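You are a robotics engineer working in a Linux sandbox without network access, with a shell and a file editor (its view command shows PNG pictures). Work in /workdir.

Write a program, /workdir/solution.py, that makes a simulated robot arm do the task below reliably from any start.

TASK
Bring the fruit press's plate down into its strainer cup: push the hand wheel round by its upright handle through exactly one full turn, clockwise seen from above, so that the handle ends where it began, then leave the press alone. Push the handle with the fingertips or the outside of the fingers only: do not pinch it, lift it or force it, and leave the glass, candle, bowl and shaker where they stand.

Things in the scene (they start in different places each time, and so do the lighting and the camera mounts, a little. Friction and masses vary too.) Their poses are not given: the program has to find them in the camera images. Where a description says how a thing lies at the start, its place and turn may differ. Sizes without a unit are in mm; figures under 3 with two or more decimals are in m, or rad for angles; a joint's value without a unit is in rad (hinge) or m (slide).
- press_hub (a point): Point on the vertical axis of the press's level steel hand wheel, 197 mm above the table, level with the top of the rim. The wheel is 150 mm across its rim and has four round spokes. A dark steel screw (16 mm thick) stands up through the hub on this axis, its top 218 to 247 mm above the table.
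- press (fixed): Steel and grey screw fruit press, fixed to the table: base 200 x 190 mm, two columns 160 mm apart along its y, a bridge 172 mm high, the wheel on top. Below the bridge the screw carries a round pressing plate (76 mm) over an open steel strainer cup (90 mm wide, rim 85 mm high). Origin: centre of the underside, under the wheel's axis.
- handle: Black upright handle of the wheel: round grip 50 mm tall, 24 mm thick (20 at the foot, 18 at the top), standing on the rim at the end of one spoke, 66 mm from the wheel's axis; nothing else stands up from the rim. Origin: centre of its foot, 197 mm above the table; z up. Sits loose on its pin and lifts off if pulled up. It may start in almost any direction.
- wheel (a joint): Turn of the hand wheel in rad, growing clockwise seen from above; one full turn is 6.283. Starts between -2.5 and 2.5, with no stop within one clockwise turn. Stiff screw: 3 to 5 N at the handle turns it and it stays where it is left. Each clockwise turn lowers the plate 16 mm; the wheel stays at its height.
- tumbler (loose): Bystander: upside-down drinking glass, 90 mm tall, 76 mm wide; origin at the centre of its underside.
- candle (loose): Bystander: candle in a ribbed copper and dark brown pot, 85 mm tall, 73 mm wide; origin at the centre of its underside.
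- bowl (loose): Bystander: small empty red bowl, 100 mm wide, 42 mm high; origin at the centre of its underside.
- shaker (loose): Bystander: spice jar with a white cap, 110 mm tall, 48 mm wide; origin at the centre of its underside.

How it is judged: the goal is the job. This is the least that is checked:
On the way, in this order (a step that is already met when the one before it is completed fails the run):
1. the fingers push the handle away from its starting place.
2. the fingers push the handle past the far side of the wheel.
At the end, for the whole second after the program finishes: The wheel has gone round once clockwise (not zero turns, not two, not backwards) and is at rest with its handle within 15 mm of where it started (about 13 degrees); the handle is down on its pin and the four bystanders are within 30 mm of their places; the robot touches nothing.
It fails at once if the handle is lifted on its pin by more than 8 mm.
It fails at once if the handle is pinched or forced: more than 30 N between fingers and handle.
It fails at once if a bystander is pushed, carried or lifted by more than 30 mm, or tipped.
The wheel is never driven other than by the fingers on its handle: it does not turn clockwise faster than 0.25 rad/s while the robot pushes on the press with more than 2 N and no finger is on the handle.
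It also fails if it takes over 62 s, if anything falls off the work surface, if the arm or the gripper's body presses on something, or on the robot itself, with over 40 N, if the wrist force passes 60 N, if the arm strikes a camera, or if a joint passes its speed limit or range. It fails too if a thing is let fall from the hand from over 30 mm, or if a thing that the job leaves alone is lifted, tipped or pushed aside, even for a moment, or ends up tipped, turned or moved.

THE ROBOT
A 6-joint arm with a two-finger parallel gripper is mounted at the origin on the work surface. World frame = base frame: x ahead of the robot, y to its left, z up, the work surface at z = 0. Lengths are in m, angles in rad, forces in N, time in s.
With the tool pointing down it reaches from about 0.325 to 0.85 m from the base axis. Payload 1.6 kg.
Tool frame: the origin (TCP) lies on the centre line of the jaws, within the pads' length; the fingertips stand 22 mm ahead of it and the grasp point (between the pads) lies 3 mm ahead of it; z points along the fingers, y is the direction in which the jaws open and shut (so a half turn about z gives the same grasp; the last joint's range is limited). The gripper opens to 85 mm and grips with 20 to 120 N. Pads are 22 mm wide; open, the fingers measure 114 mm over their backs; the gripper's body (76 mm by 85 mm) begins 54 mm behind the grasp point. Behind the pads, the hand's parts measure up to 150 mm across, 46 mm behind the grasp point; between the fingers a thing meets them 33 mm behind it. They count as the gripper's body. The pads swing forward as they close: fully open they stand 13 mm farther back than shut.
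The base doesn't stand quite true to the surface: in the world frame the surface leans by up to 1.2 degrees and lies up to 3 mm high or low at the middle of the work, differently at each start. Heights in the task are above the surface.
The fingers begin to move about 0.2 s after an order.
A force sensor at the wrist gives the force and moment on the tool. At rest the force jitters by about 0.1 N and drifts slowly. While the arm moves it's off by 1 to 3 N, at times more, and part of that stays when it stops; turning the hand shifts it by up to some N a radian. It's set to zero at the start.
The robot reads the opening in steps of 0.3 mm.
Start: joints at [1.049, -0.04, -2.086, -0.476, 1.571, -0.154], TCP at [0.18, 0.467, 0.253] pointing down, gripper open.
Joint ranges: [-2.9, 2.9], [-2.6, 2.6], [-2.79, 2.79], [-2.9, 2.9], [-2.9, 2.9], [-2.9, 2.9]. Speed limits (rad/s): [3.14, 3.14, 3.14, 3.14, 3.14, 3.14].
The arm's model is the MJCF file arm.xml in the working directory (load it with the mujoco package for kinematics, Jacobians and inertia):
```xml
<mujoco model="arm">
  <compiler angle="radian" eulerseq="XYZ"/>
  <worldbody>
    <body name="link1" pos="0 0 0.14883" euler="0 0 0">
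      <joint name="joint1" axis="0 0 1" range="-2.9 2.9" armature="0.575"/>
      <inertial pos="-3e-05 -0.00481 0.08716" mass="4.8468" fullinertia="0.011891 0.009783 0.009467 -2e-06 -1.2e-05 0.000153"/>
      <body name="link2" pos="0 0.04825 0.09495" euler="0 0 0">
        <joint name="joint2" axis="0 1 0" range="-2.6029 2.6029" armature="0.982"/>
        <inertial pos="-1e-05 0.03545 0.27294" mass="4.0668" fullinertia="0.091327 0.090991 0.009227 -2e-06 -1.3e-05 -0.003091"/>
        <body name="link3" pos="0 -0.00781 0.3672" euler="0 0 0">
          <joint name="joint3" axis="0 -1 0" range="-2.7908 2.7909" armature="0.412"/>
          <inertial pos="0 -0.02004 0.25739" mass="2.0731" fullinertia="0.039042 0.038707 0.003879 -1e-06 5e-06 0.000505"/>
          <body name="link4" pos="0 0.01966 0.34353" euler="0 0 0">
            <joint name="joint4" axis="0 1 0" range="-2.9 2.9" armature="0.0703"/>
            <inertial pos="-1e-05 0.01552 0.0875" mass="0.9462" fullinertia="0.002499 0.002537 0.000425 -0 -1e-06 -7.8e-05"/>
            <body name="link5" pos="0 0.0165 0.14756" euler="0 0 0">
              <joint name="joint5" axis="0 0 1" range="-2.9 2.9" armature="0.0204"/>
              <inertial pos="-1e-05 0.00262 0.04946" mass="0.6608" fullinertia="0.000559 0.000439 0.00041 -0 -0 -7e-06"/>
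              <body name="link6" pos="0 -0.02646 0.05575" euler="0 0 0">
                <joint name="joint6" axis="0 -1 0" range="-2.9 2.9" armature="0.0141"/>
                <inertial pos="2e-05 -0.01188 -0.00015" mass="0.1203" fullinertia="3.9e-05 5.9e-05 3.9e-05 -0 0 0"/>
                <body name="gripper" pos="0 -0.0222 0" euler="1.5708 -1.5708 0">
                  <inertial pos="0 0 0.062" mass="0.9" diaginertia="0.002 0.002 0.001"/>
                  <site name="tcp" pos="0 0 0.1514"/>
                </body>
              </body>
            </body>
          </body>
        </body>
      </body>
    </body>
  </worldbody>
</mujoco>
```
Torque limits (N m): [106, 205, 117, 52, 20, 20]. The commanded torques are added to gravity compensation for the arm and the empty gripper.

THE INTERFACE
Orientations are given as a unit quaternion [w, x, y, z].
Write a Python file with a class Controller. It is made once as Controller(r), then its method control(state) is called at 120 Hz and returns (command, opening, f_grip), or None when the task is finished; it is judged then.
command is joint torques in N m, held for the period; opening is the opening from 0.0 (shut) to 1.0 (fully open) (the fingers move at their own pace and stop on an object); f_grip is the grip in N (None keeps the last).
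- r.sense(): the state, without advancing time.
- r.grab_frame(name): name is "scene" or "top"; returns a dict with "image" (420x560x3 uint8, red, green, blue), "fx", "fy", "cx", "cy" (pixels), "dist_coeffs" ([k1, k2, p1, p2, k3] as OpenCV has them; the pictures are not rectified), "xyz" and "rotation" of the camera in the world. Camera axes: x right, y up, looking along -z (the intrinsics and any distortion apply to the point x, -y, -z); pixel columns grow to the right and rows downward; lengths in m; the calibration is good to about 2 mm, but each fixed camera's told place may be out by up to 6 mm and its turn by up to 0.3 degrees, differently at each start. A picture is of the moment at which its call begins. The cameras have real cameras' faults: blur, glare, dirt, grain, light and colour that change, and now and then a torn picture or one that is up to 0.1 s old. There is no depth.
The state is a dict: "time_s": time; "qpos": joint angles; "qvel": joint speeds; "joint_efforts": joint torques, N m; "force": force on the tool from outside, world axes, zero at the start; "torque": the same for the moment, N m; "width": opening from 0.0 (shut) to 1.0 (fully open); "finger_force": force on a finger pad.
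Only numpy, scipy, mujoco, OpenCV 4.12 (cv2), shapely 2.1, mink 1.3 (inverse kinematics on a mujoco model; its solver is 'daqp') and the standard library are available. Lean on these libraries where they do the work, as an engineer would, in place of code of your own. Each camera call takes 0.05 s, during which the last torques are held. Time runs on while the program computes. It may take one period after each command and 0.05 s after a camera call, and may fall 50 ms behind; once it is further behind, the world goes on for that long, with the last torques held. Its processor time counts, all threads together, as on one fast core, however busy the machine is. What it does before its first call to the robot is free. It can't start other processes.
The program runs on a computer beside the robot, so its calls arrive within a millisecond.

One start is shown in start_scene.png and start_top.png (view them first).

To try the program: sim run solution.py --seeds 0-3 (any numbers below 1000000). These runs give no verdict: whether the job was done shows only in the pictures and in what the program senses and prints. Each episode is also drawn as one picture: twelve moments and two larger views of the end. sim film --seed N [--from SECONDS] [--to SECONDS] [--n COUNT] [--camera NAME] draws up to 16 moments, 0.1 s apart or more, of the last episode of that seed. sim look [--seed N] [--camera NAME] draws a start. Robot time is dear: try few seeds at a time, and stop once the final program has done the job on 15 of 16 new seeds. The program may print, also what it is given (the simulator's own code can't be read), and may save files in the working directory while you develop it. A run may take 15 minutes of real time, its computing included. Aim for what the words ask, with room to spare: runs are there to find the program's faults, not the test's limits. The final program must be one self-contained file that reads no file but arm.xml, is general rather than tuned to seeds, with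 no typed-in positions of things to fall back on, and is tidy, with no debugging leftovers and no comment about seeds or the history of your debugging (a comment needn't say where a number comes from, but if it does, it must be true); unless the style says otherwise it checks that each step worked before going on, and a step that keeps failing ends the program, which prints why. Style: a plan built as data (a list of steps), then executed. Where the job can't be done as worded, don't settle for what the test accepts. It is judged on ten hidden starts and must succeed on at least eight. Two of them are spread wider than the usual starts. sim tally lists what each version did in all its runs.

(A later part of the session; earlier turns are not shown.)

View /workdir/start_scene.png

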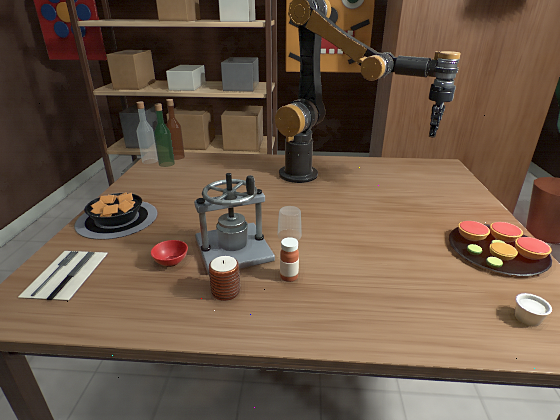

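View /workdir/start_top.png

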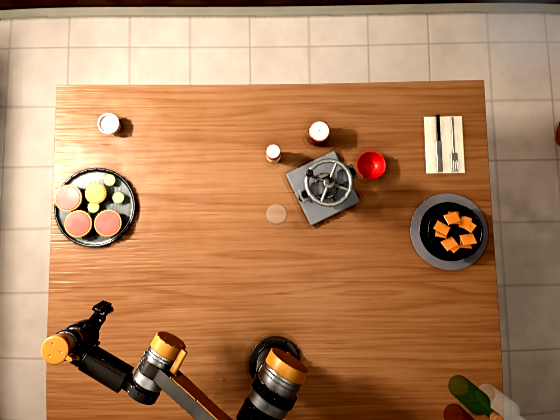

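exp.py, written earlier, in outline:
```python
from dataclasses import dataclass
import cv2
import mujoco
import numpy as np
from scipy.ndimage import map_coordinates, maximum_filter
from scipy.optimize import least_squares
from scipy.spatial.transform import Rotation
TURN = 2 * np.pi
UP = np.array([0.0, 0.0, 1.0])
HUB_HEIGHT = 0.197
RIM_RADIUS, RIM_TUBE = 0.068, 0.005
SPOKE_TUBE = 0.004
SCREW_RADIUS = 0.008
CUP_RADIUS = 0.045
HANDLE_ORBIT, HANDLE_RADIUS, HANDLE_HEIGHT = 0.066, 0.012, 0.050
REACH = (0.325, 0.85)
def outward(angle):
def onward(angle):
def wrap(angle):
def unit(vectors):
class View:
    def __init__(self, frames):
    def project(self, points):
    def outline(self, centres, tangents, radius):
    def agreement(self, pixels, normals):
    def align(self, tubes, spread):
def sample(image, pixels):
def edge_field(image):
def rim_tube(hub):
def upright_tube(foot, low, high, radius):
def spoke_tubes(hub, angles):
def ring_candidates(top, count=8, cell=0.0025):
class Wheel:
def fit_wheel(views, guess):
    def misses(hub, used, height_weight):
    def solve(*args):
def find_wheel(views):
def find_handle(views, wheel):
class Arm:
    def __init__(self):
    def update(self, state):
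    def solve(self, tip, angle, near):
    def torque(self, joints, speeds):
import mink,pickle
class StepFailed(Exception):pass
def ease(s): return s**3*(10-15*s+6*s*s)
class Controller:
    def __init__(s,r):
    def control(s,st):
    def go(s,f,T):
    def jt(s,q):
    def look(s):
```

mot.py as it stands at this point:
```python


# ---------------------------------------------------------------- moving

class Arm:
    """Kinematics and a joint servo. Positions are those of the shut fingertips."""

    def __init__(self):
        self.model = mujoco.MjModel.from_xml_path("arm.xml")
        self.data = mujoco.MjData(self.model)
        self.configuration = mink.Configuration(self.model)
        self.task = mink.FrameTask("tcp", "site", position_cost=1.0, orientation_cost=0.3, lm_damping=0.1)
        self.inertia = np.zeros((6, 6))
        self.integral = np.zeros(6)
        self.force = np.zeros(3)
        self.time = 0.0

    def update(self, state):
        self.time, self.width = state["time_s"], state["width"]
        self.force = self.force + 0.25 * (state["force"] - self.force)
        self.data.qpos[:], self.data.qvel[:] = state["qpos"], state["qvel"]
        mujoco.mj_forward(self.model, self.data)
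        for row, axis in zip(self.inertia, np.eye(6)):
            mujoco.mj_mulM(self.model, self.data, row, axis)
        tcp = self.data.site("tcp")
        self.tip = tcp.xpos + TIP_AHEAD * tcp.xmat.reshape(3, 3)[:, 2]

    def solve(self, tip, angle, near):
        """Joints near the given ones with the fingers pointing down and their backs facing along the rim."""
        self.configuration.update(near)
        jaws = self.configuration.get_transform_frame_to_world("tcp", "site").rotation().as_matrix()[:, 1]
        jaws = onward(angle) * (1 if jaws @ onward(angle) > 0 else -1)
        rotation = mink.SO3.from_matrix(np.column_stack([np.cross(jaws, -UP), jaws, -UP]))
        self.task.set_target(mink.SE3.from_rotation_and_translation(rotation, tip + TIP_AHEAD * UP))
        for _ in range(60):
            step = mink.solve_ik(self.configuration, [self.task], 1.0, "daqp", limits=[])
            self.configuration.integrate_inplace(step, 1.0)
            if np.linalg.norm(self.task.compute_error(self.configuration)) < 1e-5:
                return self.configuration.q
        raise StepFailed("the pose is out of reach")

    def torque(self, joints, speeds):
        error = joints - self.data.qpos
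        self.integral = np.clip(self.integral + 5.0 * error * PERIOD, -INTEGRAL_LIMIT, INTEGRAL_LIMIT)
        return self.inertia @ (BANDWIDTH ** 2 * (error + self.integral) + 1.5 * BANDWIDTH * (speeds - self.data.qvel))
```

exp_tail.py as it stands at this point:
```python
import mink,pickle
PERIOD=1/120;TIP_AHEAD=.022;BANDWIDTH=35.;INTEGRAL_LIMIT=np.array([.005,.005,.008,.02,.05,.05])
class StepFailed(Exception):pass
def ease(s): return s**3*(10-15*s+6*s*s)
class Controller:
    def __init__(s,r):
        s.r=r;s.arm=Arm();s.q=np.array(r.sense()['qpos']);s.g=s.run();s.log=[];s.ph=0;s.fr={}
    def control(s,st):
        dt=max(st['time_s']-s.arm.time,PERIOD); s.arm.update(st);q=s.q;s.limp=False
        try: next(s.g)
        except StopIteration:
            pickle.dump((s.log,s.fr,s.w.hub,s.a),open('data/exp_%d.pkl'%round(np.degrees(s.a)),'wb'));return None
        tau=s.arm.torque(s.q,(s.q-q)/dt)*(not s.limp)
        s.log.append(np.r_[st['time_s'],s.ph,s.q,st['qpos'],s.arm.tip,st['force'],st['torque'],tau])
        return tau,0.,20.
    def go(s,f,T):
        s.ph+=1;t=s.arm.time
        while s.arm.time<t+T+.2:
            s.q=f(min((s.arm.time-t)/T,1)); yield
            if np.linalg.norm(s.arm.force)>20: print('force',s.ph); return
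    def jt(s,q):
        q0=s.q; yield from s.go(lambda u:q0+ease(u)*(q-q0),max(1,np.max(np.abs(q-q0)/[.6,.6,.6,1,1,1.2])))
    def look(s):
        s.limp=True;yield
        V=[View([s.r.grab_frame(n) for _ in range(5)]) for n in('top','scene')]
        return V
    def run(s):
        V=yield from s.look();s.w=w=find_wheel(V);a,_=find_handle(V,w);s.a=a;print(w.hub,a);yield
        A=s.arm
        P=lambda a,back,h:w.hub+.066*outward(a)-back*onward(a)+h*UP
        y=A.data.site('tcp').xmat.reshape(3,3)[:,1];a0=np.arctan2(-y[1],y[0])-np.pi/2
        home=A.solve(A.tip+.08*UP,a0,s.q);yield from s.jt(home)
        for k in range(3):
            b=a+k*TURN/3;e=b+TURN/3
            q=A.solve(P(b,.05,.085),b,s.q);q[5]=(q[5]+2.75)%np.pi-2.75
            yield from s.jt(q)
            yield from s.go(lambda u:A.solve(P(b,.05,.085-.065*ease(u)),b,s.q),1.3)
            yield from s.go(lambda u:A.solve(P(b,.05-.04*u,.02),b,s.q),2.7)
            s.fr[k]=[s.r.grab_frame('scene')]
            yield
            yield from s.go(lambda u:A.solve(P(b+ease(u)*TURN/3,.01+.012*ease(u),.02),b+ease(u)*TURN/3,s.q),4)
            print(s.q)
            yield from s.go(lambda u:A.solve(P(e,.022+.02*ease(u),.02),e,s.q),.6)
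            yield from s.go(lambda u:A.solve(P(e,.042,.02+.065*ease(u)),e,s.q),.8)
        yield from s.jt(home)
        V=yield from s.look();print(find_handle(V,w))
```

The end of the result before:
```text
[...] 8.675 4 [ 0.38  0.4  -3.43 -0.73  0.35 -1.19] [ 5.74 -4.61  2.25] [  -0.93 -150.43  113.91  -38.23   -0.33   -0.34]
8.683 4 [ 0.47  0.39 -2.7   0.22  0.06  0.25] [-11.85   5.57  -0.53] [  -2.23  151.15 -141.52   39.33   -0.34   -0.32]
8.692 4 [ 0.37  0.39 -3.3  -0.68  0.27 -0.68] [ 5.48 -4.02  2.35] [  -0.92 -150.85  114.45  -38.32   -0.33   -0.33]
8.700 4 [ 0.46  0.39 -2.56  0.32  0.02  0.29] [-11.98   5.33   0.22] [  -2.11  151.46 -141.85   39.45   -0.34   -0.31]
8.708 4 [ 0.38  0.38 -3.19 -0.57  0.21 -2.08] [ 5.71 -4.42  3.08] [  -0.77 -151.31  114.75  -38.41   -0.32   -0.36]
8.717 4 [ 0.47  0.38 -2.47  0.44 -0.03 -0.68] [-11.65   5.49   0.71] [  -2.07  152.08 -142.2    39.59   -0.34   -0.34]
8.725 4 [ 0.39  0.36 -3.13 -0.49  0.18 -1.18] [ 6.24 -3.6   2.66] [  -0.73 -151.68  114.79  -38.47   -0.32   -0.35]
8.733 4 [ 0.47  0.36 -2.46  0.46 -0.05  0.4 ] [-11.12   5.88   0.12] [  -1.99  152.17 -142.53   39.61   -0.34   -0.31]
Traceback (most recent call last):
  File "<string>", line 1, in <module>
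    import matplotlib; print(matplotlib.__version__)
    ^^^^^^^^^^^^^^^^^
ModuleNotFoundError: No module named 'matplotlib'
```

```bash
cd /workdir; python - <<'E'
s=open('mot.py').read()
s=s.replace("        self.inertia = np.zeros((6, 6))\n","").replace("""        for row, axis in zip(self.inertia, np.eye(6)):
            mujoco.mj_mulM(self.model, self.data, row, axis)
""","").replace("mj_forward","mj_kinematics")
s=s[:s.index("        self.integral = np.clip")]+"""        self.integral = np.clip(self.integral + INTEGRAL_RATE * PERIOD * STIFFNESS * error, -INTEGRAL_LIMIT, INTEGRAL_LIMIT)
        return STIFFNESS * error + DAMPING * (speeds - self.data.qvel) + self.integral
"""
open('mot.py','w').write(s)
s=open('exp_tail.py').read()
s=s.replace("BANDWIDTH=35.;INTEGRAL_LIMIT=np.array([.005,.005,.008,.02,.05,.05])","STIFFNESS=np.array([1400,2000,1100,250,80,30.]);DAMPING=np.array([60,95,42,7,2,1.2]);INTEGRAL_RATE=3.;INTEGRAL_LIMIT=np.array([8,10,8,3,2,1.])").replace("            s.fr[k]=[s.r.grab_frame('scene')]\n","")
open('exp_tail.py','w').write(s)
E
cat vis.py mot.py exp_tail.py > exp.py; sim run exp.py --seeds 0-1
cat > an.py <<'E'
import pickle,sys
from exp import *
np.set_printoptions(precision=1,suppress=True,linewidth=220,sign=' ',floatmode='fixed')
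L,_,hub,a=pickle.load(open(sys.argv[1],'rb'));L=np.array(L);A=Arm()
print('chatter',np.abs(np.diff(L[:,23:29],2,axis=0)).mean(0))
for i in range(0,len(L)-8,8):
    r=L[i:i+8].mean(0);ph=int(L[i,1]);k=(ph-2)%6
    if ph<2 or i%(16 if k==2 else 48):continue
    A.update(dict(time_s=0,width=0,force=np.zeros(3),qpos=r[2:8],qvel=np.zeros(6)))
    y=A.data.site('tcp').xmat.reshape(3,3)[:,1].copy();d=r[14:17]-hub
    if np.cross(d,y)[2]>0:y=-y
    B=np.array([y,np.cross(UP,y),UP])
    print('%5.2f'%r[0],['mv','dn','to','pu','bk','up'][k],'pos',B@d*1e3,'err',B@(r[14:17]-A.tip)*1e3,'F',B@r[17:20],'M',B@r[20:23]*100)
E
python an.py data/exp_39.pkl;python an.py data/exp_346.pkl | grep -E "to|pu|bk"
```

```text
seed 0: ran (43.51 s, 0.36 s of it while the program computed)
  peaks (forces smoothed over 0.04 s; joint_speed as a share of its limit): {'wrist_N': 5.96, 'joint_speed': 0.72}
  printed:
    [0.52940848 0.01355653 0.20038452] 0.6806784082777885
    [-0.22571374 -0.09005401 -2.16866508 -0.50781679  1.57079328 -0.59223655]
    [ 0.01077371  0.04360277 -2.03880265 -0.51160547  1.57079694  1.73864599]
    [-0.14747512  0.22520684 -1.82765007 -0.48205872  1.57079316  0.53319961]
    (np.float64(0.7330382858376184), np.float64(1.2140827358209907))
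seed 1: ran (43.98 s, 0.35 s of it while the program computed)
  peaks (forces smoothed over 0.04 s; joint_speed as a share of its limit): {'wrist_N': 6.82, 'joint_speed': 0.72}
  printed:
    [0.60336038 0.15825558 0.19515244] 6.03883921190038
    [ 0.02000818  0.27730949 -1.77711059 -0.48362024  1.57079741  1.87005352]
    [ 0.2042831   0.1806765  -1.90040751 -0.51028457  1.57079436  1.00713088]
    [ 0.17603344  0.47036958 -1.50078427 -0.40035777  1.57079266 -0.06831633]
    (np.float64(6.021385919380437), np.float64(1.7828032312384625))
seed 0 drawn, picture: /workdir/pics/film_17_0.png
seed 1 drawn, picture: /workdir/pics/film_17_1.png
2 run
chatter [ 0.1  0.2  0.1  0.0  0.0  0.0]
 2.49 mv pos [-428.7  335.1  108.0] err [-1.5 -1.0 -0.0] F [-2.2 -0.2 -0.7] M [ 1.1  7.3 -0.3]
 2.89 mv pos [-148.5  383.6  105.0] err [-0.5 -0.1 -0.1] F [-0.8 -0.7  0.4] M [ 5.7  5.5  0.7]
 3.29 mv pos [ 101.4  176.9   96.4] err [-0.2 -0.9 -0.1] F [-1.3 -1.3  0.1] M [ 0.5  4.9 -0.4]
 3.69 mv pos [-77.3  29.4  87.3] err [ 1.3  1.2 -0.1] F [ 4.8 -0.5 -0.2] M [  0.7 -14.3  -0.6]
 4.09 mv pos [-50.1  65.8  85.1] err [-0.1 -0.2  0.1] F [ 3.5 -1.7  0.0] M [ -6.2 -11.8  -0.4]
 4.49 dn pos [-51.2  66.4  85.3] err [-1.2  0.4  2.0] F [ 3.2 -1.8 -0.4] M [ -5.7 -12.5  -0.9]
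 4.89 dn pos [-50.6  66.1  58.3] err [-0.6  0.1  0.7] F [ 3.6 -1.0  0.3] M [ -5.7 -13.2  -0.2]
 5.29 dn pos [-50.1  65.9  25.5] err [-0.1 -0.1 -0.3] F [ 3.7 -1.1 -0.6] M [ -5.2 -11.6  -0.8]
 5.69 dn pos [-50.1  66.1  20.2] err [-0.1  0.1  0.2] F [ 3.5 -1.7 -0.1] M [ -5.8 -12.7  -0.5]
 5.82 to pos [-50.0  66.1  20.0] err [-0.4  0.1  0.0] F [ 3.3 -1.5  0.2] M [ -6.6 -10.7  -0.8]
 5.95 to pos [-47.5  65.9  17.7] err [ 0.1 -0.1 -2.3] F [ 3.1 -1.3  0.2] M [ -5.2 -12.6  -0.4]
 6.09 to pos [-45.5  65.9  18.1] err [ 0.1 -0.1 -1.9] F [ 3.0 -1.9 -0.1] M [ -6.1 -10.7  -0.6]
 6.22 to pos [-43.6  66.1  19.0] err [ 0.0  0.1 -1.0] F [ 3.8 -1.7 -0.0] M [ -5.8 -11.9  -0.9]
 6.35 to pos [-41.6  66.0  19.3] err [ 0.1  0.0 -0.7] F [ 3.5 -1.7 -0.0] M [ -5.6 -11.6  -0.7]
 6.49 to pos [-39.6  66.0  19.6] err [ 0.0  0.0 -0.4] F [ 3.7 -2.0 -0.2] M [ -6.2 -11.9  -0.2]
 6.62 to pos [-37.7  66.0  19.7] err [ 0.1  0.0 -0.3] F [ 3.4 -1.8 -0.2] M [ -5.9 -11.8  -1.2]
 6.75 to pos [-35.7  66.0  19.8] err [ 0.1  0.0 -0.2] F [ 3.4 -1.7 -0.1] M [ -6.5 -11.5  -0.5]
 6.89 to pos [-33.7  66.0  19.9] err [ 0.1  0.0 -0.1] F [ 3.4 -1.9  0.3] M [ -6.2 -11.3  -1.0]
 7.02 to pos [-31.7  66.0  19.9] err [ 0.1  0.0 -0.1] F [ 3.5 -1.6 -0.0] M [ -6.3 -11.8  -0.6]
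 7.15 to pos [-29.8  66.0  20.0] err [ 0.1  0.0 -0.0] F [ 3.1 -2.1  0.4] M [ -6.3 -11.6  -0.4]
 7.29 to pos [-27.8  66.0  20.0] err [ 0.0  0.0 -0.0] F [ 3.2 -1.8 -0.3] M [ -5.1 -12.0  -0.2]
 7.42 to pos [-25.8  66.0  20.0] err [ 0.1  0.0 -0.0] F [ 3.3 -2.0 -0.0] M [ -5.4 -11.6  -0.8]
 7.55 to pos [-24.5  66.0  20.3] err [-0.6  0.0  0.3] F [-0.5 -0.7 -1.1] M [ 11.4  50.9   1.6]
 7.69 to pos [-22.4  66.3  20.5] err [-0.5  0.3  0.5] F [-0.2  0.0 -1.1] M [ 30.9  52.9   2.6]
 7.82 to pos [-20.2  66.6  20.6] err [-0.3  0.6  0.6] F [-0.6  1.5 -1.0] M [ 52.9  53.6   3.8]
 7.95 to pos [-18.2  66.7  20.7] err [-0.2  0.7  0.7] F [-0.2  1.8 -0.5] M [ 61.8  52.2   5.7]
 8.09 to pos [-16.1  66.4  20.5] err [-0.1  0.4  0.5] F [-0.3  1.6 -0.4] M [ 57.6  49.7   5.0]
 8.22 to pos [-14.0  66.2  20.2] err [-0.0  0.2  0.2] F [ 0.2  1.5 -0.3] M [ 56.8  47.1   4.5]
 8.35 to pos [-12.0  66.2  20.2] err [ 0.0  0.2  0.2] F [ 0.7  1.9 -0.2] M [ 55.3  45.3   4.4]
 8.49 to pos [-10.0  66.1  20.1] err [ 0.1  0.1  0.1] F [ 0.5  1.3 -0.4] M [ 52.5  43.0   3.3]
 8.62 to pos [-9.7 66.0 20.0] err [ 0.3  0.0 -0.0] F [ 2.0 -0.8  0.1] M [  8.1  15.1   0.2]
 8.89 pu pos [-9.8 66.0 20.0] err [ 0.2 -0.0 -0.0] F [ 1.9 -0.9  0.1] M [  8.6  14.0   0.8]
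 9.29 pu pos [-10.5  65.9  20.0] err [-0.2 -0.1 -0.0] F [ 0.1  0.5 -0.0] M [ 28.4  46.2   2.5]
 9.69 pu pos [-11.1  66.2  20.0] err [ 0.1  0.2 -0.0] F [-0.5  2.3 -0.7] M [ 51.9  52.5   4.8]
10.09 pu pos [-12.5  66.5  20.0] err [ 0.3  0.5 -0.0] F [-2.0  2.0 -1.2] M [ 47.7  59.6   4.3]
10.49 pu pos [-14.5  66.6  19.9] err [ 0.3  0.6 -0.1] F [-3.0  1.5 -0.5] M [ 20.3  64.2   2.1]
10.89 pu pos [-17.0  66.1  20.0] err [ 0.1  0.1 -0.0] F [-4.2  0.5 -0.8] M [-5.4 66.6  0.8]
11.29 pu pos [-18.8  65.3  20.1] err [ 0.3 -0.7  0.1] F [-4.3 -1.5 -0.3] M [-36.8  66.8  -2.8]
11.69 pu pos [-21.0  65.5  20.5] err [-0.3 -0.5  0.5] F [-5.5 -3.5 -0.2] M [-59.7  62.6  -5.2]
12.09 pu pos [-22.6  66.0  20.6] err [-0.9 -0.0  0.6] F [-5.1 -3.0  0.2] M [-29.1  60.7  -3.0]
12.49 pu pos [-22.7  65.9  20.6] err [-0.7 -0.1  0.6] F [-4.6 -4.1  1.4] M [-51.9  55.2  -5.5]
12.89 pu pos [-22.6  66.1  20.3] err [-0.6  0.1  0.3] F [-4.9 -3.5  2.3] M [-39.1  53.9  -4.5]
13.29 bk pos [-34.6  67.3  17.9] err [ 2.5  1.3 -2.1] F [-2.1 -1.5 -0.5] M [-5.0 10.4 -1.8]
13.69 bk pos [-40.7  66.5  19.1] err [ 1.3  0.5 -0.9] F [-2.2 -1.4 -0.2] M [-3.6  8.8 -2.0]
14.09 up pos [-42.1  65.2  50.5] err [-0.1 -0.8 -0.1] F [-1.4 -1.6  1.1] M [-4.6  7.6 -1.7]
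14.49 up pos [-42.0  65.8  85.2] err [-0.0 -0.2  0.2] F [-2.1 -1.5 -0.2] M [-4.3  8.2 -2.5]
14.89 mv pos [-42.3  66.0  85.2] err [ 0.1  0.0  0.2] F [-2.3 -1.3 -0.4] M [-4.3  7.8 -2.4]
15.29 mv pos [-47.0  66.4  85.1] err [ 0.3  0.4  0.1] F [-2.0 -1.4 -0.3] M [-4.5  7.4 -2.0]
15.69 mv pos [-49.7  66.4  84.7] err [ 0.3  0.4 -0.3] F [-2.1 -1.6 -0.2] M [-5.2  7.0 -2.0]
16.09 dn pos [-50.4  65.4  85.0] err [-0.4 -0.6  1.6] F [-2.2 -1.7  0.1] M [-4.0  6.6 -1.7]
16.49 dn pos [-50.3  65.8  58.9] err [-0.3 -0.2  0.6] F [-1.9 -1.4  0.3] M [-5.0  7.3 -1.9]
16.89 dn pos [-50.1  66.1  25.9] err [-0.1  0.1 -0.2] F [-2.5 -1.9 -0.2] M [-5.1  7.9 -2.1]
17.29 dn pos [-50.2  65.9  20.2] err [-0.2 -0.1  0.2] F [-2.0 -1.5  0.0] M [-4.1  7.2 -1.8]
17.55 to pos [-48.8  66.5  18.8] err [-1.1  0.5 -1.2] F [-1.8 -1.5 -1.0] M [-4.1  8.8 -2.3]
17.69 to pos [-46.1  66.0  19.0] err [-0.4  0.0 -1.0] F [-1.4 -1.1 -0.2] M [-5.0  5.6 -1.3]
17.82 to pos [-44.3  66.0  19.6] err [-0.6  0.0 -0.4] F [-2.1 -1.6 -0.0] M [-4.3  7.4 -1.7]
17.95 to pos [-42.2  65.9  19.8] err [-0.4 -0.1 -0.2] F [-1.7 -1.5  0.2] M [-4.8  7.7 -2.2]
18.09 to pos [-40.2  65.8  20.0] err [-0.4 -0.2  0.0] F [-2.0 -1.5 -0.1] M [-4.7  7.5 -2.4]
18.22 to pos [-38.2  65.8  20.2] err [-0.4 -0.2  0.2] F [-2.5 -0.8 -0.5] M [-4.6  7.5 -1.5]
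18.35 to pos [-36.2  65.7  20.3] err [-0.4 -0.3  0.3] F [-2.4 -1.6  0.3] M [-4.0  8.3 -2.0]
18.49 to pos [-34.3  65.7  20.4] err [-0.4 -0.3  0.4] F [-2.3 -1.4 -0.2] M [-4.5  8.2 -1.9]
18.62 to pos [-32.3  65.6  20.5] err [-0.4 -0.4  0.5] F [-1.8 -1.3 -0.2] M [-4.8  7.8 -1.5]
18.75 to pos [-30.2  65.8  20.3] err [-0.3 -0.2  0.3] F [-2.2 -1.4  0.1] M [-4.3  7.5 -1.6]
18.89 to pos [-28.2  65.9  20.2] err [-0.2 -0.1  0.2] F [-2.1 -1.7 -0.2] M [-5.0  8.3 -2.1]
19.02 to pos [-26.2  65.9  20.1] err [-0.2 -0.1  0.1] F [-2.5 -1.2 -0.3] M [-4.4  7.9 -2.2]
19.15 to pos [-24.2  66.0  20.1] err [-0.1 -0.0  0.1] F [-2.3 -1.2  0.1] M [-4.4  7.5 -2.4]
19.29 to pos [-22.7  66.3  20.1] err [-0.7  0.3  0.1] F [-3.0 -1.3 -0.4] M [-11.1  25.5  -2.5]
19.42 to pos [-21.5  66.5  20.2] err [-1.4  0.5  0.2] F [-5.2  0.3 -0.2] M [ 26.6  65.3   0.3]
19.55 to pos [-19.2  66.6  20.2] err [-1.2  0.6  0.2] F [-5.6  1.5  1.1] M [ 50.5  63.9   1.8]
19.69 to pos [-17.2  66.5  20.2] err [-1.0  0.5  0.2] F [-5.2  1.7  1.1] M [ 50.8  63.1   2.0]
19.82 to pos [-15.1  66.5  20.2] err [-1.0  0.5  0.2] F [-5.4  1.7  1.1] M [ 47.2  63.1   1.0]
19.95 to pos [-13.1  66.4  20.2] err [-0.9  0.4  0.2] F [-5.6  1.2  1.4] M [ 39.5  62.6   0.5]
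20.09 to pos [-11.1  66.3  20.2] err [-0.8  0.3  0.2] F [-5.5 -0.1  0.7] M [23.2 63.2 -1.1]
20.22 to pos [-10.3  66.2  20.2] err [-0.3  0.2  0.2] F [-5.0  0.6  1.7] M [31.9 56.0 -0.0]
20.49 pu pos [-10.1  66.0  20.1] err [-0.1  0.0  0.1] F [-5.2  0.9  1.7] M [ 37.1  58.0   0.4]
20.89 pu pos [-10.6  66.0  20.1] err [-0.3 -0.0  0.1] F [-5.9 -0.1  1.3] M [21.6 64.5 -1.1]
21.29 pu pos [-11.2  65.7  20.3] err [ 0.0 -0.3  0.3] F [-5.7 -3.8  0.7] M [-34.1  74.5  -5.9]
21.69 pu pos [-12.7  65.7  20.4] err [-0.0 -0.3  0.4] F [-6.4 -6.5  0.8] M [-83.0  79.7 -10.7]
22.09 pu pos [-15.3  67.9  19.0] err [-0.5  1.9 -1.0] F [-6.8 -6.4  3.7] M [-48.5  71.3  -8.5]
22.49 pu pos [-18.1  67.4  18.5] err [-1.1  1.4 -1.5] F [-6.0 -5.6  3.1] M [-41.2  66.8  -7.8]
22.89 pu pos [-20.1  66.8  18.7] err [-1.0  0.8 -1.3] F [-3.9 -5.7  1.1] M [-31.1  63.6  -8.0]
23.29 pu pos [-21.5  66.6  18.9] err [-0.8  0.6 -1.1] F [-4.0 -7.0 -0.7] M [-32.8  60.2  -7.0]
23.69 pu pos [-21.9  66.6  19.8] err [-0.3  0.6 -0.2] F [-4.1 -6.9 -0.8] M [-28.9  55.7  -7.2]
24.09 pu pos [-22.1  66.7  20.0] err [-0.1  0.7 -0.0] F [-2.6 -6.7 -1.3] M [-31.9  51.8  -7.4]
24.49 pu pos [-22.1  66.7  20.0] err [-0.1  0.7  0.0] F [-2.3 -7.0 -1.0] M [-31.1  50.3  -7.0]
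24.89 bk pos [-35.1  67.0  21.4] err [ 1.5  1.0  1.4] F [ 0.1 -5.5 -0.3] M [-18.0   2.0  -6.2]
25.29 bk pos [-41.0  66.5  21.0] err [ 1.0  0.5  1.0] F [ 0.6 -6.6 -0.1] M [-22.4  -1.2  -5.1]
25.69 up pos [-42.2  66.1  48.9] err [-0.2  0.1 -0.5] F [-1.0 -6.4  0.0] M [-22.1  -1.5  -5.5]
26.09 up pos [-42.1  66.1  85.2] err [-0.1  0.1  0.2] F [ 0.4 -6.5  0.2] M [-22.6  -0.9  -6.2]
26.49 mv pos [-41.5  66.3  85.1] err [-0.1 -0.1  0.1] F [ 0.4 -6.4 -0.2] M [-22.5  -0.8  -6.1]
26.89 mv pos [-25.4  74.0  85.2] err [ 0.4 -0.2  0.2] F [-1.1 -5.6 -0.6] M [-21.5   1.6  -6.0]
27.29 mv pos [ 21.5  76.0  85.7] err [ 0.2 -0.5  0.7] F [-1.2 -5.7 -1.4] M [-17.7   7.6  -5.7]
27.69 mv pos [ 72.5  35.0  85.3] err [-0.1 -0.3  0.3] F [-2.3 -2.0 -0.8] M [-8.6  9.4 -3.8]
28.09 mv pos [-77.1  27.3  85.1] err [ 0.1 -0.0  0.1] F [ 1.6  0.7  0.4] M [ 1.3 -3.7 -0.7]
28.49 mv pos [-56.7  59.9  85.1] err [ 0.1 -0.1  0.1] F [-0.9 -0.9 -0.4] M [-0.9  0.7  0.1]
28.89 mv pos [-50.0  65.9  85.0] err [ 0.0 -0.1  0.0] F [-0.8  0.1 -0.1] M [-0.5  2.7  0.1]
29.29 dn pos [-50.7  65.8  83.9] err [-0.7 -0.2 -0.1] F [-1.0 -0.3  0.4] M [ 0.0  1.7 -0.3]
29.69 dn pos [-50.6  65.8  60.8] err [-0.6 -0.2  0.2] F [-0.9  0.1 -0.9] M [ 0.0  2.1 -0.3]
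30.09 dn pos [-50.3  65.9  27.1] err [-0.3 -0.1 -0.4] F [-0.9 -0.3  0.2] M [-0.2  3.1  0.3]
30.49 dn pos [-49.9  66.0  20.1] err [ 0.1 -0.0  0.1] F [-0.6  0.0 -0.1] M [-0.8  2.3  0.5]
30.75 to pos [-49.8  66.0  17.9] err [-1.7 -0.0 -2.1] F [-1.5  0.4 -0.3] M [-0.5  3.7 -0.2]
30.89 to pos [-47.4  66.4  18.6] err [-1.3  0.4 -1.4] F [-1.0 -0.1  0.1] M [-0.4  2.8  0.5]
31.02 to pos [-45.0  66.4  19.1] err [-0.8  0.4 -0.9] F [-0.9  0.0 -0.2] M [-0.7  2.5  0.7]
31.15 to pos [-42.6  66.2  19.5] err [-0.5  0.2 -0.5] F [-0.9  0.1 -0.1] M [-0.5  2.4  0.0]
31.29 to pos [-40.5  66.1  19.7] err [-0.3  0.1 -0.3] F [-0.8  0.5 -0.6] M [-0.6  2.8  0.8]
31.42 to pos [-38.4  66.0  19.8] err [-0.1  0.0 -0.2] F [-1.0 -0.2  0.1] M [-0.8  2.9 -0.1]
31.55 to pos [-36.3  66.0  19.9] err [-0.0  0.0 -0.1] F [-0.9 -0.0  0.1] M [-0.4  3.2  0.8]
31.69 to pos [-34.2  66.0  20.0] err [ 0.0 -0.0 -0.0] F [-0.9  0.3 -0.1] M [-0.6  2.9  0.1]
31.82 to pos [-32.2  66.0  20.1] err [ 0.1 -0.0  0.1] F [-0.7  0.3 -0.1] M [-0.5  3.6  0.5]
31.95 to pos [-30.2  66.0  20.1] err [ 0.1 -0.0  0.1] F [-1.1  0.0 -0.3] M [-0.8  3.0  0.1]
32.09 to pos [-28.2  66.0  20.1] err [ 0.2 -0.0  0.1] F [-0.9  0.2 -0.1] M [-0.2  3.4 -0.1]
32.22 to pos [-26.1  66.0  20.2] err [ 0.2 -0.0  0.2] F [-0.8  0.0 -0.3] M [-0.3  4.0 -0.1]
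32.35 to pos [-24.1  66.0  20.3] err [ 0.3 -0.0  0.3] F [-0.9 -0.1 -0.3] M [-0.7  3.5  0.3]
32.49 to pos [-22.1  66.0  20.3] err [ 0.3 -0.0  0.3] F [-2.6  0.3  0.8] M [-2.6 33.4 -1.3]
32.62 to pos [-20.3  66.2  20.3] err [ 0.2  0.2  0.3] F [-3.9 -0.2  1.3] M [ 2.7 58.6 -0.4]
32.75 to pos [-18.3  66.3  20.3] err [ 0.1  0.3  0.3] F [-3.9  0.7  1.8] M [ 8.5 57.8 -0.4]
32.89 to pos [-16.4  66.5  20.3] err [ 0.1  0.5  0.3] F [-3.9  0.7  1.3] M [ 14.9  58.9   0.4]
33.02 to pos [-14.4  66.5  20.3] err [ 0.1  0.5  0.3] F [-4.1  1.2  1.5] M [ 20.8  58.2   0.4]
33.15 to pos [-12.5  66.6  20.3] err [ 0.1  0.6  0.3] F [-3.6  2.1  1.7] M [ 29.2  57.9   1.7]
33.29 to pos [-10.5  66.5  20.2] err [ 0.1  0.5  0.2] F [-3.6  2.2  1.9] M [ 30.1  56.7   1.1]
33.42 to pos [-9.7 66.4 20.2] err [ 0.3  0.4  0.2] F [-3.1  1.7  1.0] M [ 27.0  43.1   0.3]
33.55 to pos [-9.7 66.4 20.2] err [ 0.3  0.4  0.2] F [-2.9  1.8  1.2] M [ 27.8  39.3   1.0]
33.69 pu pos [-9.7 66.4 20.2] err [ 0.3  0.4  0.2] F [-2.9  1.7  1.1] M [ 27.8  39.8   1.2]
34.09 pu pos [-10.4  66.4  20.1] err [-0.2  0.4  0.1] F [-3.8  1.5  2.7] M [ 26.4  55.8   1.0]
34.49 pu pos [-11.3  66.6  20.1] err [-0.2  0.6  0.1] F [-3.5  3.1  2.3] M [ 45.9  58.5   1.6]
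34.89 pu pos [-13.1  66.5  19.8] err [-0.5  0.5 -0.2] F [-4.7  4.8  1.0] M [ 64.3  62.0   3.6]
35.29 pu pos [-15.1  66.3  19.8] err [-0.5  0.3 -0.2] F [-2.6  3.4  0.5] M [ 70.8  66.7   4.1]
35.69 pu pos [-17.0  66.4  20.3] err [-0.2  0.4  0.3] F [-2.0  6.0 -0.9] M [ 77.7  66.9   3.1]
36.09 pu pos [-19.0  66.4  20.4] err [-0.1  0.4  0.4] F [-1.9  6.9 -0.3] M [ 83.1  66.8   2.6]
36.49 pu pos [-20.2  66.8  20.2] err [ 0.4  0.8  0.2] F [-1.1  6.7 -0.6] M [49.9 58.0 -0.4]
36.89 pu pos [-20.8  66.7  19.4] err [ 0.8  0.7 -0.6] F [-1.2  8.0 -0.6] M [ 82.0  58.8   1.1]
37.29 pu pos [-21.2  66.2  19.5] err [ 0.8  0.2 -0.5] F [-1.1  8.4 -0.8] M [ 80.0  56.2   1.0]
37.69 pu pos [-21.3  66.2  19.8] err [ 0.7  0.2 -0.2] F [-0.9  8.0 -0.8] M [ 73.6  51.2   0.8]
38.09 bk pos [-34.2  65.7  20.8] err [ 0.6 -0.3  0.8] F [ 1.5  4.3  0.9] M [12.7 -2.7 -4.5]
38.49 bk pos [-41.6  66.1  20.2] err [ 0.4  0.1  0.2] F [ 2.2  4.8 -0.0] M [15.7 -8.0 -4.8]
38.89 up pos [-41.7  66.1  41.1] err [ 0.3  0.1 -2.1] F [ 2.9  4.4  0.4] M [16.5 -7.9 -4.5]
39.29 up pos [-42.0  66.4  85.2] err [ 0.0  0.4  0.6] F [ 2.3  4.6  0.1] M [16.5 -8.1 -5.4]
39.69 mv pos [-42.1  65.7  85.1] err [ 1.1  1.3  0.0] F [ 3.0  5.8 -0.2] M [ 21.8 -15.8  -4.7]
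40.09 mv pos [-99.6  15.9  90.7] err [ 0.3  0.9  0.6] F [ 3.8  3.9 -0.5] M [ 20.1 -12.7  -4.6]
40.49 mv pos [ 290.5    2.5  100.7] err [ 1.1  0.4  0.4] F [-3.8 -5.7 -0.1] M [-11.9   7.9  -2.6]
40.89 mv pos [-459.0  159.1  107.0] err [-1.7 -0.3  0.3] F [ 0.6  0.3 -0.3] M [ 1.3  3.3 -1.5]
41.29 mv pos [-489.5  287.1  108.4] err [-0.6 -0.1  0.1] F [ 0.1  0.2 -0.4] M [-1.0  4.2  0.0]
 5.28 to pos [-48.5  66.1  19.9] err [-0.2  0.1 -0.1] F [-0.2 -2.1 -0.4] M [-1.2 -0.3 -0.3]
 5.41 to pos [-46.3  66.0  19.5] err [ 0.0 -0.0 -0.5] F [-0.1 -2.1 -0.4] M [-0.8  0.2 -0.5]
 5.55 to pos [-44.3  65.9  19.2] err [ 0.0 -0.1 -0.8] F [-0.2 -1.5  0.2] M [-1.4 -0.4 -0.6]
 5.68 to pos [-42.4  66.0  19.0] err [ 0.0 -0.0 -1.0] F [-0.3 -2.0 -0.4] M [-1.6 -0.4  0.1]
 5.81 to pos [-40.4  65.9  18.7] err [ 0.0 -0.1 -1.3] F [-0.3 -2.0 -0.2] M [-1.7 -0.3 -0.8]
 5.95 to pos [-38.4  65.9  18.5] err [ 0.0 -0.1 -1.5] F [-0.6 -2.4 -0.4] M [-1.3  0.4 -0.2]
 6.08 to pos [-36.4  65.9  18.4] err [ 0.0 -0.1 -1.6] F [-0.2 -1.8  0.1] M [-1.3 -0.5 -0.6]
 6.21 to pos [-34.5  66.0  19.0] err [ 0.0 -0.0 -1.0] F [-0.8 -2.1  0.1] M [-1.8 -0.2 -0.5]
 6.35 to pos [-32.5  66.0  19.4] err [ 0.0  0.0 -0.6] F [-0.5 -2.3 -0.5] M [-1.2 -0.4 -0.4]
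 6.48 to pos [-30.5  66.0  19.6] err [ 0.0 -0.0 -0.4] F [-0.2 -1.8 -0.4] M [-1.9  0.1 -0.6]
 6.61 to pos [-28.6  66.0  19.7] err [ 0.0 -0.0 -0.3] F [-0.4 -1.9 -0.3] M [-1.6  0.6  0.5]
 6.75 to pos [-26.6  66.0  19.9] err [ 0.0  0.0 -0.1] F [-0.1 -2.1  0.1] M [-1.5 -0.4 -1.1]
 6.88 to pos [-24.6  66.0  19.9] err [ 0.0 -0.0 -0.1] F [-0.5 -1.8 -0.3] M [-1.9 -0.2 -0.6]
 7.01 to pos [-22.6  66.0  19.9] err [ 0.0 -0.0 -0.1] F [-0.3 -1.9 -0.2] M [-1.6 -0.4 -0.6]
 7.15 to pos [-20.9  66.0  20.0] err [-0.2  0.0 -0.0] F [-2.5 -2.0  0.1] M [-0.8 35.0 -0.4]
 7.28 to pos [-19.9  66.0  20.0] err [-1.2  0.0  0.0] F [-3.4 -0.9 -0.8] M [ 22.2  62.6   1.7]
 7.41 to pos [-17.5  66.3  20.2] err [-0.8  0.3  0.2] F [-3.7  0.7 -0.8] M [ 50.4  64.9   3.9]
 7.55 to pos [-15.3  66.5  20.4] err [-0.6  0.5  0.4] F [-3.8  1.6 -1.0] M [ 68.1  65.4   4.8]
 7.68 to pos [-13.2  66.5  20.5] err [-0.4  0.5  0.5] F [-3.2  1.7 -0.6] M [ 66.6  61.7   5.8]
 7.81 to pos [-11.1  66.5  20.5] err [-0.3  0.5  0.5] F [-3.7  1.2  0.0] M [ 60.5  58.8   4.3]
 7.95 to pos [-9.8 66.3 20.3] err [ 0.2  0.3  0.3] F [-2.9  0.8 -0.5] M [ 47.9  49.1   3.4]
 8.08 to pos [-9.8 66.3 20.3] err [ 0.2  0.3  0.3] F [-2.9  0.9 -0.5] M [ 48.9  48.0   3.3]
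 8.48 pu pos [-10.8  66.2  20.3] err [-0.7  0.2  0.3] F [-3.5  1.3 -0.8] M [ 54.4  58.1   3.7]
 8.88 pu pos [-11.0  65.6  20.3] err [-0.3 -0.4  0.3] F [-3.1  0.8 -0.8] M [ 61.4  61.7   4.6]
 9.28 pu pos [-12.2  66.3  20.5] err [-0.2  0.3  0.5] F [-3.9 -0.5 -0.4] M [ 28.8  63.8   1.9]
 9.68 pu pos [-13.5  66.7  20.1] err [ 0.4  0.7  0.1] F [-3.2  1.5  1.3] M [ 69.3  67.8   4.5]
10.08 pu pos [-15.1  67.4  20.2] err [ 0.9  1.5  0.2] F [-3.5  0.6  1.8] M [ 54.3  66.0   2.5]
10.48 pu pos [-17.8  67.7  20.4] err [ 0.4  1.7  0.4] F [-2.1  0.5  2.6] M [ 52.9  62.9   1.6]
10.88 pu pos [-20.0  66.8  20.1] err [ 0.1  0.8  0.1] F [-0.2 -1.2  3.5] M [42.1 59.3 -0.4]
11.28 pu pos [-21.2  66.1  20.0] err [ 0.1  0.1 -0.0] F [-0.1 -1.8  3.6] M [27.6 53.4 -2.8]
11.68 pu pos [-21.8  65.8  20.0] err [ 0.1 -0.2  0.0] F [ 0.5 -1.3  3.3] M [15.5 48.4 -4.0]
12.08 pu pos [-21.9  65.7  20.0] err [ 0.1 -0.3 -0.0] F [ 0.3 -2.0  3.4] M [ 8.2 46.0 -4.6]
12.48 bk pos [-23.8  65.0  19.3] err [ 2.7 -1.0 -0.7] F [ 4.4 -2.4  0.5] M [ 1.1 -5.0 -7.1]
12.88 bk pos [-41.3  65.4  19.6] err [ 0.7 -0.6 -0.4] F [ 3.5 -2.6 -0.2] M [-0.4 -1.8 -6.4]
18.48 to pos [-49.3  66.3  18.8] err [-0.5  0.3 -1.2] F [ 0.1 -0.2  0.5] M [-0.0 -0.1  0.2]
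18.61 to pos [-46.8  67.0  17.1] err [ 0.0  1.0 -2.9] F [-0.1 -0.2 -0.4] M [ 0.6 -0.5 -0.7]
18.75 to pos [-45.3  66.8  18.8] err [-0.5  0.8 -1.2] F [-0.2  0.1  0.2] M [ 1.5  0.1 -0.6]
18.88 to pos [-42.8  66.0  19.1] err [ 0.1  0.0 -0.9] F [-0.3 -0.1  0.2] M [ 0.1 -0.3 -0.8]
19.01 to pos [-41.1  66.5  19.5] err [-0.2  0.5 -0.5] F [-0.1 -0.1 -0.1] M [ 1.3  0.7 -0.2]
19.15 to pos [-39.2  66.7  19.6] err [-0.2  0.7 -0.4] F [-0.1  0.4 -0.4] M [ 1.6  0.4  0.1]
19.28 to pos [-36.9  66.0  19.8] err [ 0.0  0.0 -0.2] F [-0.7 -0.1 -0.3] M [ 0.2 -0.4 -0.3]
19.41 to pos [-35.1  66.2  19.9] err [-0.1  0.2 -0.1] F [-0.6 -0.0 -0.2] M [ 1.2 -0.6 -0.6]
19.55 to pos [-33.1  66.2  19.9] err [-0.1  0.2 -0.1] F [-0.3 -0.0 -0.3] M [ 0.1  0.1 -0.7]
19.68 to pos [-31.1  66.1  20.0] err [-0.0  0.1 -0.0] F [ 0.2  0.2  0.1] M [ 0.2  0.2  0.2]
19.81 to pos [-29.1  66.1  20.0] err [-0.0  0.1 -0.0] F [-0.7  0.1 -0.1] M [ 1.1 -0.1 -0.3]
19.95 to pos [-27.1  66.1  20.0] err [-0.0  0.1  0.0] F [-0.2 -0.1 -0.1] M [ 0.8 -0.8 -0.3]
20.08 to pos [-25.1  66.1  20.0] err [-0.0  0.1 -0.0] F [ 0.2 -0.2 -0.2] M [ 0.8 -0.1  0.1]
20.21 to pos [-23.2  66.1  20.0] err [-0.0  0.1 -0.0] F [-0.0 -0.6  0.1] M [ 1.4 -0.6 -0.7]
20.35 to pos [-21.7  66.2  20.4] err [-0.6  0.2  0.4] F [-3.3 -1.1 -1.1] M [-16.5  55.0  -0.1]
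20.48 to pos [-20.0  66.3  20.6] err [-0.8  0.3  0.6] F [-3.8 -1.2 -1.0] M [-17.4  56.1  -0.2]
20.61 to pos [-17.7  66.4  20.4] err [-0.5  0.4  0.4] F [-3.3 -0.7 -0.6] M [-17.9  56.1  -0.2]
20.75 to pos [-15.6  66.4  20.3] err [-0.4  0.4  0.3] F [-3.5 -1.0 -0.5] M [-18.7  57.7  -0.6]
20.88 to pos [-13.6  66.3  20.2] err [-0.3  0.3  0.2] F [-3.4 -0.6 -0.8] M [-18.9  59.5  -1.2]
21.01 to pos [-11.5  66.1  20.2] err [-0.2  0.1  0.2] F [-3.7 -1.4 -0.4] M [-19.7  60.2  -1.3]
21.15 to pos [-9.9 65.9 20.2] err [ 0.1 -0.1  0.2] F [-2.5 -0.9 -0.6] M [-12.2  42.7  -1.3]
21.28 to pos [-9.9 65.9 20.2] err [ 0.1 -0.1  0.2] F [-2.6 -0.9 -0.5] M [-12.1  37.8  -1.6]
21.68 pu pos [-10.4  66.0  20.2] err [-0.4 -0.0  0.2] F [-3.7 -1.4  0.6] M [-19.8  59.6  -1.8]
22.08 pu pos [-10.8  65.7  20.3] err [-0.2 -0.3  0.3] F [-4.5 -2.7  0.4] M [-41.5  65.4  -2.6]
22.48 pu pos [-12.0  65.6  20.4] err [-0.2 -0.4  0.4] F [-4.5 -3.2  1.0] M [-71.0  71.6  -5.4]
22.88 pu pos [-14.3  66.2  20.3] err [-0.6  0.2  0.3] F [-4.1 -3.7  1.0] M [-71.1  70.6  -5.3]
23.28 pu pos [-16.6  66.2  19.9] err [-0.7  0.3 -0.1] F [-3.4 -1.8  1.6] M [-66.5  67.8  -6.6]
23.68 pu pos [-18.8  66.5  19.5] err [-0.8  0.5 -0.5] F [-4.0 -0.4  0.0] M [-60.9  62.6  -7.8]
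24.08 pu pos [-20.8  66.7  19.4] err [-0.8  0.7 -0.6] F [-3.9  1.9 -0.8] M [-26.1  61.6  -6.6]
24.48 pu pos [-21.7  65.9  19.8] err [-0.4 -0.1 -0.2] F [-3.9  0.6 -0.9] M [-31.3  56.3  -6.8]
24.88 pu pos [-22.1  65.6  20.0] err [-0.2 -0.4  0.0] F [-4.2  0.3 -0.9] M [-49.7  51.3  -9.0]
25.28 pu pos [-22.0  65.9  20.1] err [-0.0 -0.1  0.1] F [-4.1  0.5 -0.4] M [-45.7  49.6  -8.1]
25.68 bk pos [-22.2  67.3  20.0] err [ 2.7  1.3 -0.0] F [-1.6  1.5 -0.5] M [-14.0   9.8  -4.9]
26.08 bk pos [-40.5  68.6  19.8] err [ 1.4  2.6 -0.2] F [-0.8  2.9 -0.0] M [ 2.3  1.3 -3.3]
31.68 to pos [-49.9  65.9  19.7] err [-0.6 -0.1 -0.3] F [ 1.8  1.0  0.1] M [ 1.2  0.3 -2.8]
31.81 to pos [-49.1  65.7  18.0] err [-1.7 -0.3 -2.0] F [ 1.9  1.1 -0.1] M [ 0.1  0.5 -1.9]
31.95 to pos [-45.9  65.8  19.4] err [-0.6 -0.2 -0.6] F [ 2.4  1.4 -0.2] M [ 2.4 -1.6 -3.2]
32.08 to pos [-43.6  65.6  19.8] err [-0.2 -0.4 -0.2] F [ 2.0  1.0 -0.5] M [ 1.0  0.3 -2.7]
32.21 to pos [-41.2  65.5  20.3] err [ 0.2 -0.5  0.3] F [ 1.7  1.1 -0.1] M [ 0.3 -1.0 -3.2]
32.35 to pos [-39.3  65.7  20.1] err [ 0.1 -0.3  0.1] F [ 2.1  1.3 -0.0] M [ 1.0 -0.2 -2.5]
32.48 to pos [-37.4  65.8  20.1] err [ 0.1 -0.2  0.1] F [ 2.0  1.3 -0.0] M [ 1.2  0.4 -3.3]
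32.61 to pos [-35.4  65.9  20.1] err [ 0.1 -0.1  0.1] F [ 2.0  0.9 -0.3] M [ 0.7 -0.2 -2.9]
32.75 to pos [-33.5  65.9  20.1] err [ 0.0 -0.1  0.1] F [ 1.8  1.1  0.2] M [ 0.3 -0.4 -2.4]
32.88 to pos [-31.5  66.0  20.0] err [ 0.0 -0.0  0.0] F [ 2.3  1.1  0.3] M [ 0.7 -1.1 -2.7]
33.01 to pos [-29.5  66.0  20.0] err [ 0.0 -0.0  0.0] F [ 1.9  1.5  0.3] M [ 0.6  0.1 -2.7]
33.15 to pos [-27.6  66.0  20.0] err [ 0.0 -0.0  0.0] F [ 1.9  1.3 -0.1] M [ 0.2 -0.3 -2.2]
33.28 to pos [-25.6  66.0  20.0] err [ 0.0 -0.0  0.0] F [ 2.2  0.6  0.3] M [ 0.6 -0.4 -3.2]
33.41 to pos [-23.6  66.0  20.0] err [ 0.0  0.0  0.0] F [ 2.0  1.2 -0.3] M [-0.0  0.1 -2.7]
33.55 to pos [-21.9  65.9  19.9] err [-0.3 -0.1 -0.1] F [-0.8  3.3  1.8] M [28.9 47.4 -1.4]
33.68 to pos [-20.0  66.0  19.9] err [-0.3  0.0 -0.1] F [-0.6  3.3  2.2] M [35.9 55.1 -1.8]
33.81 to pos [-17.9  66.2  19.9] err [-0.2  0.2 -0.1] F [-0.8  2.9  1.8] M [35.2 54.2 -1.7]
33.95 to pos [-15.8  66.2  19.9] err [-0.1  0.2 -0.1] F [-1.3  3.1  1.7] M [39.3 52.3 -0.8]
34.08 to pos [-13.9  66.2  19.9] err [-0.1  0.2 -0.1] F [-1.2  3.1  1.4] M [39.1 52.6 -2.2]
34.21 to pos [-11.9  66.1  19.8] err [-0.1  0.1 -0.2] F [-1.4  2.9  1.3] M [33.5 52.7 -2.3]
34.35 to pos [-10.1  66.0  19.8] err [-0.0 -0.0 -0.2] F [-0.7  2.3  1.1] M [26.5 43.8 -2.3]
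34.48 to pos [-9.9 66.0 19.8] err [ 0.1 -0.0 -0.2] F [ 0.2  2.0  0.8] M [19.4 30.1 -2.6]
34.88 pu pos [-10.4  66.0  19.8] err [-0.4 -0.0 -0.2] F [-1.0  2.2  0.2] M [29.6 50.3 -2.4]
35.28 pu pos [-10.8  65.9  19.8] err [-0.3 -0.1 -0.2] F [-1.5  2.2 -0.2] M [27.0 55.9 -2.2]
35.68 pu pos [-12.0  65.8  19.7] err [-0.3 -0.2 -0.3] F [-1.8  1.0  0.2] M [16.5 62.5 -2.6]
36.08 pu pos [-13.6  66.0  19.9] err [-0.1  0.0 -0.1] F [-3.1  0.5 -1.2] M [-4.5 65.3 -2.6]
36.48 pu pos [-16.2  66.6  19.9] err [-0.6  0.6 -0.1] F [-3.2 -2.0 -0.2] M [-32.9  63.8  -3.8]
36.88 pu pos [-19.0  67.5  20.4] err [-1.2  1.5  0.4] F [-4.1 -0.4 -1.2] M [ 10.1  66.9   0.1]
37.28 pu pos [-21.5  67.8  21.2] err [-1.8  1.8  1.2] F [-5.4  4.0 -0.4] M [ 89.8  82.1   5.4]
37.68 pu pos [-22.1  66.7  20.6] err [-0.9  0.7  0.6] F [-5.0  3.1 -0.4] M [ 78.1  76.4   4.7]
38.08 pu pos [-21.6  66.1  20.2] err [ 0.2  0.1  0.2] F [-4.6  1.7 -0.9] M [ 71.4  68.9   5.7]
38.48 pu pos [-21.8  66.1  20.1] err [ 0.2  0.1  0.1] F [-3.8  2.1 -0.6] M [ 70.9  67.3   4.6]
38.88 bk pos [-21.9  66.0  20.0] err [ 1.6  0.0  0.0] F [-3.2  1.9 -0.8] M [ 65.8  60.0   4.1]
39.28 bk pos [-39.3  65.5  19.6] err [ 2.4 -0.5 -0.4] F [-0.4 -2.2 -0.0] M [-1.8  1.5 -0.3]
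```

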